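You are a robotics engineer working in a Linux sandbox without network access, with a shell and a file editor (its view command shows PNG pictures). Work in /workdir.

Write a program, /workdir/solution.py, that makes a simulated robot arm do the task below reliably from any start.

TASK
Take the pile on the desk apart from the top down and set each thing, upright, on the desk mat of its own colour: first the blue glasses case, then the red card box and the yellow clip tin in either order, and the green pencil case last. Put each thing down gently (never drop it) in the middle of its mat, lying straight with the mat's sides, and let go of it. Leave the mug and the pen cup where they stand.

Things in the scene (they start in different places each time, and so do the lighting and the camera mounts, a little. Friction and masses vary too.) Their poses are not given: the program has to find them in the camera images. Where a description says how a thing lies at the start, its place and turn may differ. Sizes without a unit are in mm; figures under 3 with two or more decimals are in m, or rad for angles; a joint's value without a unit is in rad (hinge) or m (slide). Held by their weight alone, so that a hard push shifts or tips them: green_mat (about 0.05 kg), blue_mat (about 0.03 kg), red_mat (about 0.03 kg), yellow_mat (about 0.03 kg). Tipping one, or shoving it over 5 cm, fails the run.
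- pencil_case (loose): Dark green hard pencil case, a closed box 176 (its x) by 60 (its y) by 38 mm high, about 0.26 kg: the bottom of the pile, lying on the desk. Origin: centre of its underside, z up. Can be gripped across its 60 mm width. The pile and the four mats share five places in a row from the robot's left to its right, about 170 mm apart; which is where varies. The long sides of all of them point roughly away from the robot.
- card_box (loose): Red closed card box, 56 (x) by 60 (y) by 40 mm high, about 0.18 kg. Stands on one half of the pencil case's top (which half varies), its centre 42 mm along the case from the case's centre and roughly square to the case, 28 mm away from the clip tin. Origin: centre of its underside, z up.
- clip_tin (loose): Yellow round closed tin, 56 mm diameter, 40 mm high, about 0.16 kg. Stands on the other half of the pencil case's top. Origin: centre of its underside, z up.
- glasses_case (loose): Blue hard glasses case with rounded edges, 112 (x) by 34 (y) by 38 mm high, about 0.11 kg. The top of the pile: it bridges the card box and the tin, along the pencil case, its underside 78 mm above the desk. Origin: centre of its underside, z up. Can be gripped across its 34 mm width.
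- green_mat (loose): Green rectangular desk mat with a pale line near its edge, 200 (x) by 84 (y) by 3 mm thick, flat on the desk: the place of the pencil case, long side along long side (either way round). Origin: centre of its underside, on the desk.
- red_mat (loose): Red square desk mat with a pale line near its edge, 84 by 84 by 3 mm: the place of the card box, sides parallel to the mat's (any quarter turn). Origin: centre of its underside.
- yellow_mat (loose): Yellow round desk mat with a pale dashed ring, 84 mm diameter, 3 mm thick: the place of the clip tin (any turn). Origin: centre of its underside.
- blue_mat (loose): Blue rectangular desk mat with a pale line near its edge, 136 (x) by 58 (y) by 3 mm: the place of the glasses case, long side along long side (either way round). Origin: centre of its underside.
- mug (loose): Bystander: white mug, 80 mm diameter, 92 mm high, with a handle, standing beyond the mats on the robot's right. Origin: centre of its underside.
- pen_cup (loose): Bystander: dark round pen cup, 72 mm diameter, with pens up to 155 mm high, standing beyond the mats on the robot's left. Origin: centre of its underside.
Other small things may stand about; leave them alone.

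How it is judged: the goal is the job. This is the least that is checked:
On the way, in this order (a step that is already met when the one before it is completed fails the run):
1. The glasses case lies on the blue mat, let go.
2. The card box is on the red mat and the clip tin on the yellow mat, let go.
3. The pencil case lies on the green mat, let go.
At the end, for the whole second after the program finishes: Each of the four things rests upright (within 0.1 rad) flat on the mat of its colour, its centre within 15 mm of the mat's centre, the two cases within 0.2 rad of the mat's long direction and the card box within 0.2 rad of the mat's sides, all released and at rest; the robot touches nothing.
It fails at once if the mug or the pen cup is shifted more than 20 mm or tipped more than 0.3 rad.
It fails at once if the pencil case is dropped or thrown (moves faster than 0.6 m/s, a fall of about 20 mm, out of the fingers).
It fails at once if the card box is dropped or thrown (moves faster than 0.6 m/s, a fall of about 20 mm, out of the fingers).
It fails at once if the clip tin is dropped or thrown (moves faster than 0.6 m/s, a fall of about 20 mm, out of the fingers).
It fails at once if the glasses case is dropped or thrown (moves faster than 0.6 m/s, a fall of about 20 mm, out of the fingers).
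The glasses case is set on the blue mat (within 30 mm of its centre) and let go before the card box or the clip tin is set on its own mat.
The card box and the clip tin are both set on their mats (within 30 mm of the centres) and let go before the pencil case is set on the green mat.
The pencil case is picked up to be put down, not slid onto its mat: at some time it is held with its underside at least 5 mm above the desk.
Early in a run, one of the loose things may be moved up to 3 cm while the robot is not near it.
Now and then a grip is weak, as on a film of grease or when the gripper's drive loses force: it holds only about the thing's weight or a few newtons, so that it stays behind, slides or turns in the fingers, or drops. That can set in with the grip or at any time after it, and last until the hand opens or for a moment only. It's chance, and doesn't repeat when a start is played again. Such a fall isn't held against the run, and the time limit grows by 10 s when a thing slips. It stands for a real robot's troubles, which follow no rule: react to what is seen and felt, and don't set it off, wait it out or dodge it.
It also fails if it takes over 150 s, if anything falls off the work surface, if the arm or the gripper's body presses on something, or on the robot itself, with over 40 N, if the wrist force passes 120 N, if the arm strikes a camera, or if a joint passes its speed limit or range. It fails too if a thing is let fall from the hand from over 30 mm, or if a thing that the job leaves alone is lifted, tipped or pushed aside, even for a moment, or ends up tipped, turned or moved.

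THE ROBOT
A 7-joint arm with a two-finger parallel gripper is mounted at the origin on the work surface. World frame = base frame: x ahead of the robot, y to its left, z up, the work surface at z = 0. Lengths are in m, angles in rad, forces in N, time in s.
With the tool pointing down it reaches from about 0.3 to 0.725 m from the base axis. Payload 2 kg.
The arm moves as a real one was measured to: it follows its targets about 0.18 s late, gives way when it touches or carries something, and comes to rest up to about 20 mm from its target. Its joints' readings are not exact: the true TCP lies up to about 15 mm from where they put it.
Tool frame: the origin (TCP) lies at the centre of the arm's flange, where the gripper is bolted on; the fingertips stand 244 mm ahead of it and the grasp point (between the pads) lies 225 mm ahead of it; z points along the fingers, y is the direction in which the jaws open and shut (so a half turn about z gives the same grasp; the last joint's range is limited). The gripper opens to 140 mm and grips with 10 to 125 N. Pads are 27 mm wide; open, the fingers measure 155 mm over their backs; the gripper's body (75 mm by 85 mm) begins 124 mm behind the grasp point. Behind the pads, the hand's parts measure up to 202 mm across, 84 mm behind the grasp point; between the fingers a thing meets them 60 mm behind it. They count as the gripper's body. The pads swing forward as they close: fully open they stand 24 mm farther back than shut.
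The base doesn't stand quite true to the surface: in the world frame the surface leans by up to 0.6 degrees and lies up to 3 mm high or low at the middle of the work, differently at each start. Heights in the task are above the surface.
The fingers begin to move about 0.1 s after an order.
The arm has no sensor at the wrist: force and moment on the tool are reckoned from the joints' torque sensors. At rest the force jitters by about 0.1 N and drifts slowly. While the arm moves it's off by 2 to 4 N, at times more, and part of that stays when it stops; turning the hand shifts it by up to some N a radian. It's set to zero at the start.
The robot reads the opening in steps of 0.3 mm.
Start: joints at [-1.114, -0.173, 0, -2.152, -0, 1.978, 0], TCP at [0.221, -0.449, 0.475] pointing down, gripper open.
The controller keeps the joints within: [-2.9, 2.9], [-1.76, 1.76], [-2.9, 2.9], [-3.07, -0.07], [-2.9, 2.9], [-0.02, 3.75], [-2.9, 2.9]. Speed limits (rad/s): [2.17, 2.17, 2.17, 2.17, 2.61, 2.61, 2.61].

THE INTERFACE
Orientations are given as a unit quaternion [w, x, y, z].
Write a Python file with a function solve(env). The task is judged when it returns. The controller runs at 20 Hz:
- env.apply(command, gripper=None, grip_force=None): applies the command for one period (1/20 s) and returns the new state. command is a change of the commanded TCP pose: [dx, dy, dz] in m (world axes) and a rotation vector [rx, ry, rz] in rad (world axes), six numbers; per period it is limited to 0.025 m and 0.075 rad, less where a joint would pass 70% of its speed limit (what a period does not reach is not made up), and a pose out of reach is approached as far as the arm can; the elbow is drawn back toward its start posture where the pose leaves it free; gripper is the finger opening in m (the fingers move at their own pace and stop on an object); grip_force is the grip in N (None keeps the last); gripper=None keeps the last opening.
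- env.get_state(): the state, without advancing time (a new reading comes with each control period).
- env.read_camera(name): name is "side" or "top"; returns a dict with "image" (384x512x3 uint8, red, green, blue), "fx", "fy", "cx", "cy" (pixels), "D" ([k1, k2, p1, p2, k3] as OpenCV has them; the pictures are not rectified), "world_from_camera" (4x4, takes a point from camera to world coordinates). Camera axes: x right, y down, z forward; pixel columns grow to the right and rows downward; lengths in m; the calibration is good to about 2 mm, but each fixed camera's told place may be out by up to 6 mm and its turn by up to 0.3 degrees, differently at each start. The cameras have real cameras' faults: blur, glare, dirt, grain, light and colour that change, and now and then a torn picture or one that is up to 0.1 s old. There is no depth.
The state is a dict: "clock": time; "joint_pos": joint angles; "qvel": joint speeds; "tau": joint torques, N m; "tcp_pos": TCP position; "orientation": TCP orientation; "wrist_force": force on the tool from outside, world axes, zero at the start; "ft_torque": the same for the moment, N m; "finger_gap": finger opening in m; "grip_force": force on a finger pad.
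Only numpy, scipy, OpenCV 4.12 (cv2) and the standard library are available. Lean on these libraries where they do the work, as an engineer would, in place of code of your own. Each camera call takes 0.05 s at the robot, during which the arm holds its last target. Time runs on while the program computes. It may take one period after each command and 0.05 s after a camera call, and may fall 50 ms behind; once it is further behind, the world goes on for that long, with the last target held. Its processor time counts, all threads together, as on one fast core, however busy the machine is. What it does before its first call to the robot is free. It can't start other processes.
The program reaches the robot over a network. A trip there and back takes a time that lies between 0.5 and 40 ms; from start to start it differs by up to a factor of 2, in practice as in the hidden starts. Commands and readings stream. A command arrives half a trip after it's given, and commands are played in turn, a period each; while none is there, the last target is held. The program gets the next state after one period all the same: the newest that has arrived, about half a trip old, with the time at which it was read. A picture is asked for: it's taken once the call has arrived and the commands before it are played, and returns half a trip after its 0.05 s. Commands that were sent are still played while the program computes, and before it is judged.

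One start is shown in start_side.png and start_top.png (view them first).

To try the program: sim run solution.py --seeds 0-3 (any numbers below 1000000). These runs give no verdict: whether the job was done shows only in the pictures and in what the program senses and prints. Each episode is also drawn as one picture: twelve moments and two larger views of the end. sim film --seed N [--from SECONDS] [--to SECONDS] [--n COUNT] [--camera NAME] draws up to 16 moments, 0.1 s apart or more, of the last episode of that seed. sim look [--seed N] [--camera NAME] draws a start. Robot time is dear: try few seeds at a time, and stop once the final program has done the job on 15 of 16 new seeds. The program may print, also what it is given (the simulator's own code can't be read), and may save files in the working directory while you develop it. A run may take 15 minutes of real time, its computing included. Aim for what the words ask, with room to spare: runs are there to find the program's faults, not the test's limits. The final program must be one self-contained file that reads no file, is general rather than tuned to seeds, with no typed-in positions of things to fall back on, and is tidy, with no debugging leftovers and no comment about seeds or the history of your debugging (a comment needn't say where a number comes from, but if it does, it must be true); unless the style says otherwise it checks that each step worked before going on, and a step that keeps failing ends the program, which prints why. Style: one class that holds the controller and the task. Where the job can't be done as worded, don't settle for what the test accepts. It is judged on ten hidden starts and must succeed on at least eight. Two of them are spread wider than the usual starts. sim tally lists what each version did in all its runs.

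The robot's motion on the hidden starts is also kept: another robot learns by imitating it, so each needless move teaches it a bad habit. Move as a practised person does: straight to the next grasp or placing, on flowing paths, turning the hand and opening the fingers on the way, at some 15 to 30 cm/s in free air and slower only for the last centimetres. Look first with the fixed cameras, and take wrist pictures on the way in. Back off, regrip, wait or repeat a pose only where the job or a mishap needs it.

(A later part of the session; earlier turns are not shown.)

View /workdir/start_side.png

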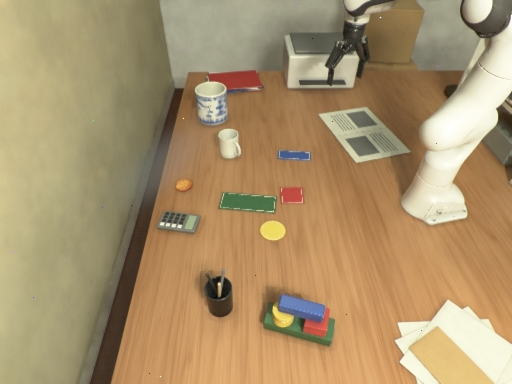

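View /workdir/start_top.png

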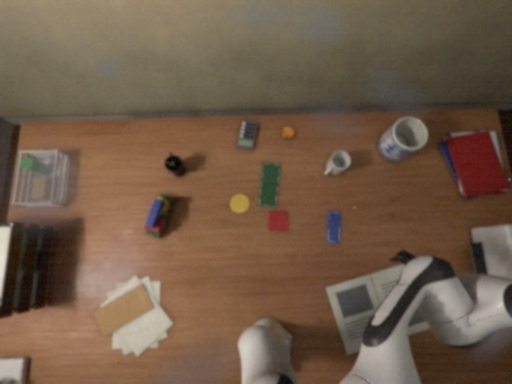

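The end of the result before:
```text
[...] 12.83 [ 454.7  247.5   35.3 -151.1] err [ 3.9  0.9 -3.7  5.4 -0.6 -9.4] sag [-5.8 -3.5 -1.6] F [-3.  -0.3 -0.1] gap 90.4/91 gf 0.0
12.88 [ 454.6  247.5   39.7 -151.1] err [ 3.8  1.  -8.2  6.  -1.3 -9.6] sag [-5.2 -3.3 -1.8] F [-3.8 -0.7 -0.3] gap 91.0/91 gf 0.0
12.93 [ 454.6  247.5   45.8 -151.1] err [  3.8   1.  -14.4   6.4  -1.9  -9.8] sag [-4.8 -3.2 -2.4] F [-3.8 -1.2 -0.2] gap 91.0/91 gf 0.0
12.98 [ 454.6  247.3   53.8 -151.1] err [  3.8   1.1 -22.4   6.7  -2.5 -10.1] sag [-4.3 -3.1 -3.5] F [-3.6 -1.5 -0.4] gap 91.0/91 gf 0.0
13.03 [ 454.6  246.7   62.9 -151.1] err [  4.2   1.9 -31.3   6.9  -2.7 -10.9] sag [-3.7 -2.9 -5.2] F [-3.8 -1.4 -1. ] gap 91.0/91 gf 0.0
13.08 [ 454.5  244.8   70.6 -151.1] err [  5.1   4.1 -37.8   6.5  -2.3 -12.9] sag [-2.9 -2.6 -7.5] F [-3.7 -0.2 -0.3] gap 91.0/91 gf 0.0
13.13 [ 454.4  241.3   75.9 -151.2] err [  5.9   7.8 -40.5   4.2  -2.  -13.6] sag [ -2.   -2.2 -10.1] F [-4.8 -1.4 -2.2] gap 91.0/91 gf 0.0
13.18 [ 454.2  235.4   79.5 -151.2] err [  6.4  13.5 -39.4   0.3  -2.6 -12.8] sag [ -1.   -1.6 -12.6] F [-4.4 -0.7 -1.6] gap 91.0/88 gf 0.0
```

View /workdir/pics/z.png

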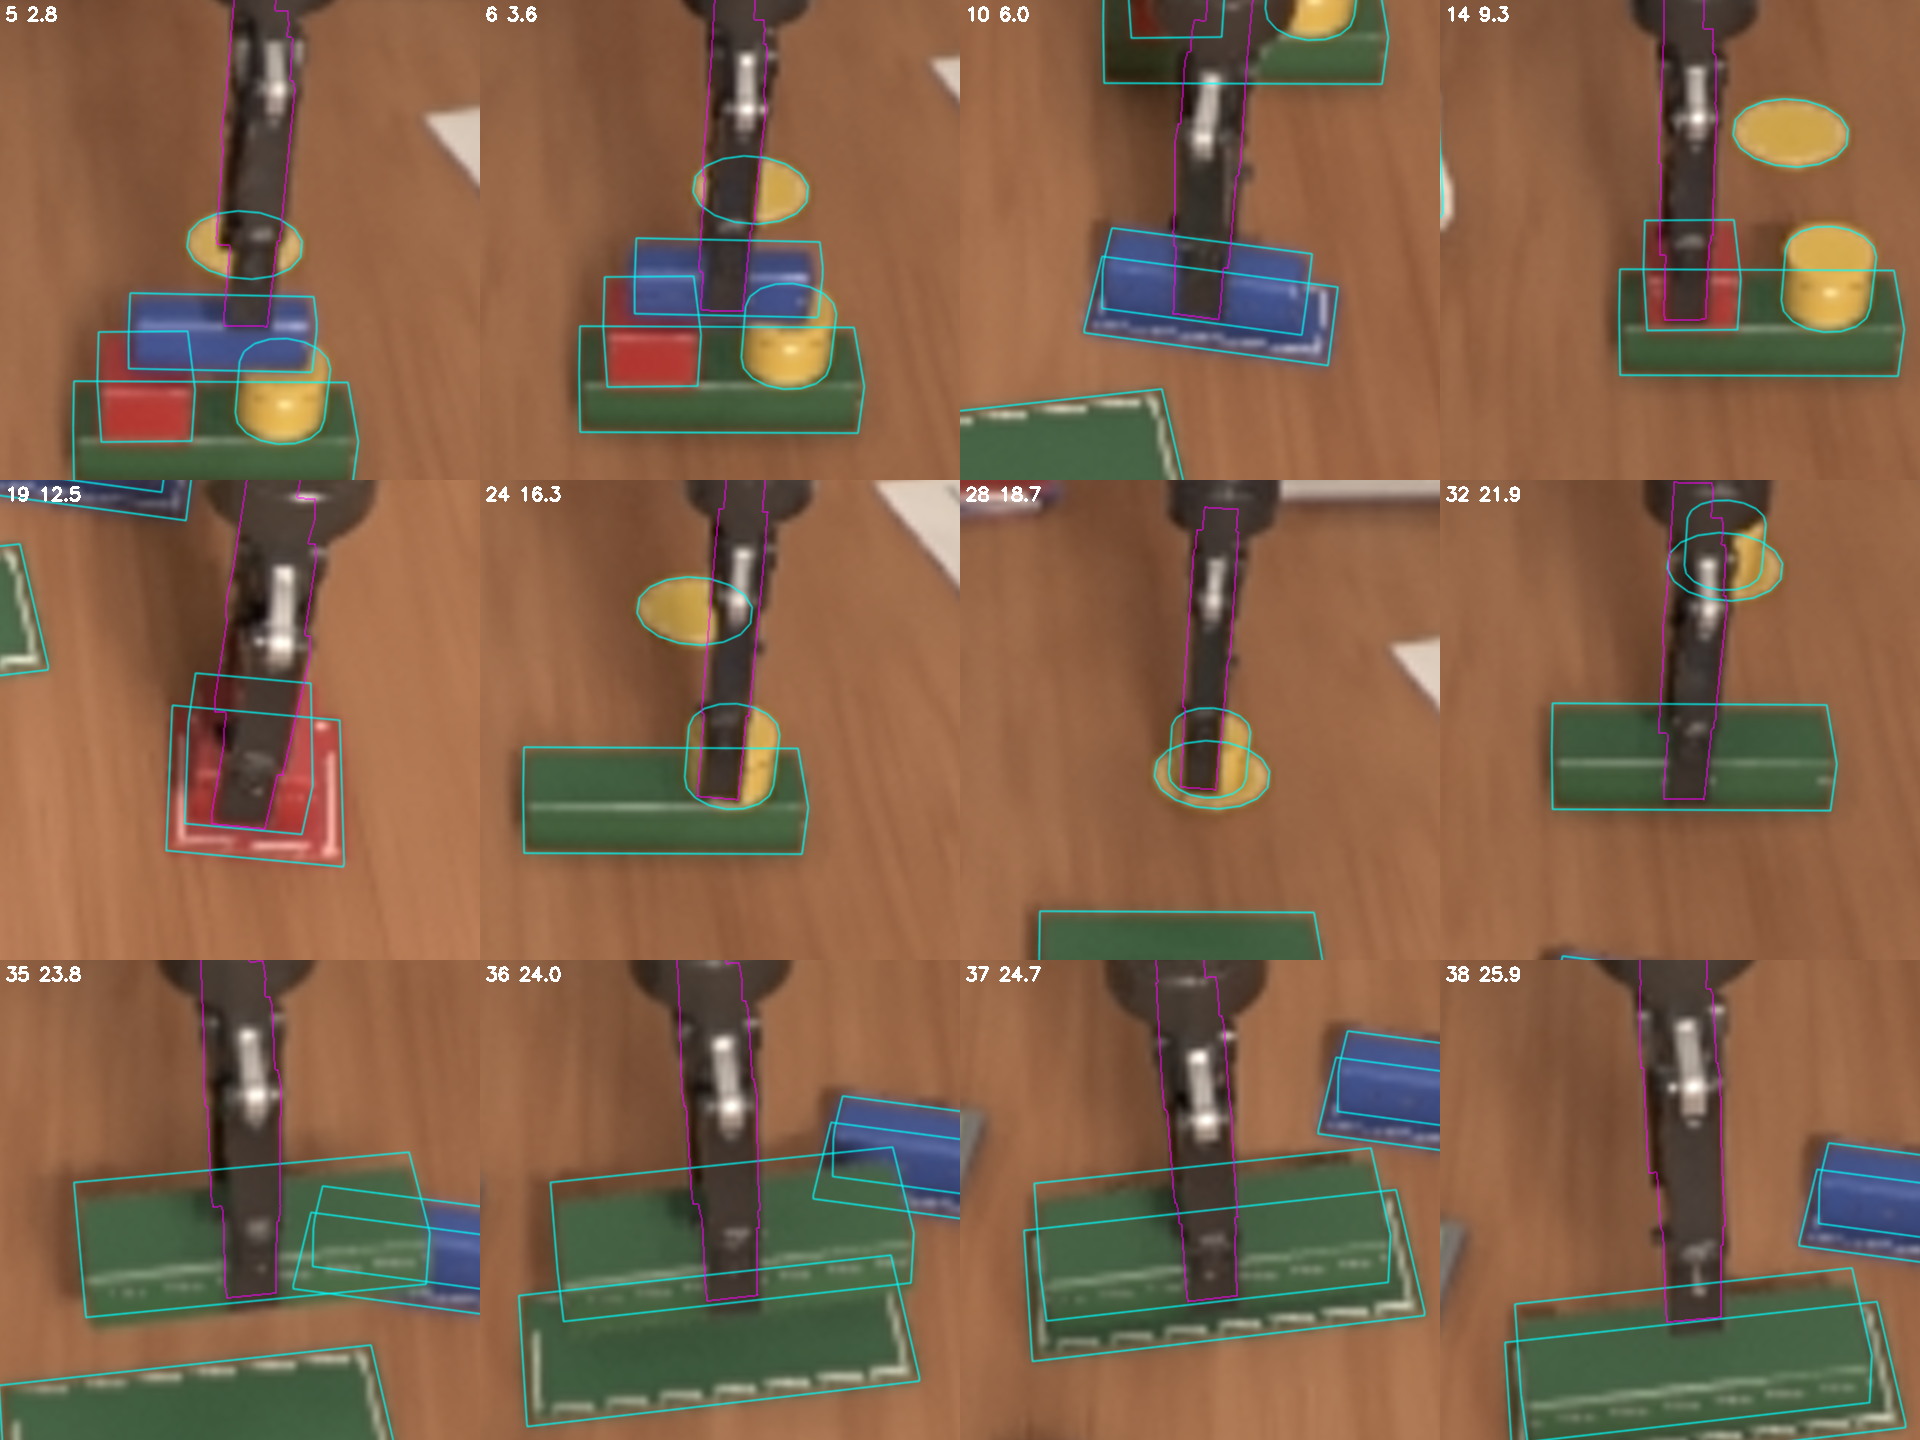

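```bash
cd /workdir; cat > dev/ident.py <<'E'
import sys;sys.path.insert(0,'.')
import pickle,numpy as np,cv2,solution as S
from scipy.spatial.transform import Rotation as Ro
np.set_printoptions(precision=2,suppress=True,linewidth=200)
A=[0,0,0,.0825,-.0825,0,.088];Dd=[.333,0,.316,0,.384,0,.107];AL=np.array([0,-1,1,1,-1,1,1])*np.pi/2
def fk(q):
    T=np.eye(4);Z=[];O=[]
    for a,d,al,t in zip(A,Dd,AL,q):
        c,s,ca,sa=np.cos(t),np.sin(t),np.cos(al),np.sin(al)
        T=T@np.array([[c,-s,0,a],[s*ca,c*ca,-sa,-d*sa],[s*sa,c*sa,ca,d*ca],[0,0,0,1]]);Z.append(T[:3,2]);O.append(T[:3,3])
    Z=np.array(Z);O=np.array(O)
    return T,np.vstack([np.cross(Z,T[:3,3]-O).T,Z.T])
q0=np.array([-1.114,-.173,0,-2.152,0,1.978,0])
def ik(q,p,R,g=.0):
    for i in range(3):
        T,J=fk(q);e=np.r_[p-T[:3,3],(R*Ro.from_matrix(T[:3,:3]).inv()).as_rotvec()];Ji=np.linalg.pinv(J)
        q=q+Ji@e+(g if i==0 else 0)*(np.eye(7)-Ji@J)@(q0-q)
    return q
def data(name):
    if name=='exp1':
        log,_=pickle.load(open('data/exp1.pkl','rb'))
        st=[s for c,s in log];cm=[(c[:3],Ro.from_euler('xz',[np.pi,c[3]])) for c,s in log]
    else:
        L=pickle.load(open('data/r%s.pkl'%name,'rb'))['steps'];st=[l[0] for l in L]
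        cm=[S.PileSorter.flange_pose(l[1]-(L[i-1][2] if i else 0)) for i,l in enumerate(L)]
    return st,cm
if __name__=='__main__':
  for name in ('exp1','0'):
    st,cm=data(name);Q=np.array([s['joint_pos'] for s in st]);V=np.array([s['qvel'] for s in st]);t=np.array([s['clock'] for s in st])
    print(fk(Q[100])[0][:3,3]-st[100]['tcp_pos'],Q[::60,2])
    E=np.array([ik(q,*c)-q for q,c in zip(Q,cm)])
    im=np.full((1400,1900,3),255,np.uint8)
    for j in range(7):
        y=100+200*j;cv2.line(im,(0,y),(1900,y),(180,180,180))
        for k in(-50,50):cv2.line(im,(0,y+k),(1900,y+k),(230,230,230))
        x=t/t[-1]*1900;vq=np.gradient(Q[:,j],t);acc=np.gradient(vq,t)
        m=np.abs(vq)>.02;m[1:]&=np.diff(t)<.06;m[:-1]&=np.diff(t)<.06
        X=np.c_[vq,acc,np.sign(vq),np.ones(len(t))]
        co=np.linalg.lstsq(X[m],E[m,j],rcond=None)[0];print(name,j+1,co*1e3,'rms',np.std(X[m]@co-E[m,j])*1e3)
        cv2.polylines(im,[np.c_[x,y-np.clip(E[:,j]-co[0]*vq-co[1]*acc,-.02,.02)*5000].astype(np.int32)],False,(255,0,0))
        cv2.polylines(im,[np.c_[x,y-vq*150].astype(np.int32)],False,(0,0,255))
    cv2.imwrite('pics/id_%s.png'%name,im)
E
python3 dev/ident.py
```

View /workdir/pics/id_0.png

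```text
[-0.  0. -0.] [ 0.    0.16  0.16  0.07 -0.04  0.16  0.24  0.2   0.01 -0.05 -0.03 -0.02 -0.02]
exp1 1 [177.6   18.26   7.38 -11.15] rms 7.350669921482934
exp1 2 [267.46  25.59   8.85  -7.05] rms 13.3509823641206
exp1 3 [195.08  16.31   3.1    9.38] rms 7.263710143650105
exp1 4 [258.9   30.98  15.33   2.41] rms 11.46131067533974
exp1 5 [247.05  13.47  14.12  -5.7 ] rms 3.9252676226616026
exp1 6 [177.05  19.64  24.93  -5.36] rms 12.392057500396277
exp1 7 [217.95  20.61  20.53   0.66] rms 8.238066736403788
[ 0. -0. -0.] [-0.    0.19  0.04  0.17 -0.06 -0.24  0.04  0.13]
0 1 [204.25  20.48  -2.27  -0.57] rms 11.673031789002321
0 2 [226.16  31.37  21.23  -2.4 ] rms 15.024566795539965
0 3 [251.94  10.24  -8.29   2.53] rms 12.15131031047945
0 4 [318.4   28.78   7.45   3.73] rms 16.343800586118107
0 5 [232.05  10.33  20.15  -3.35] rms 6.991433415579616
0 6 [147.82  24.    24.57 -11.26] rms 12.974655029397132
0 7 [200.07  18.34  36.04  -1.5 ] rms 10.721210517985671
```

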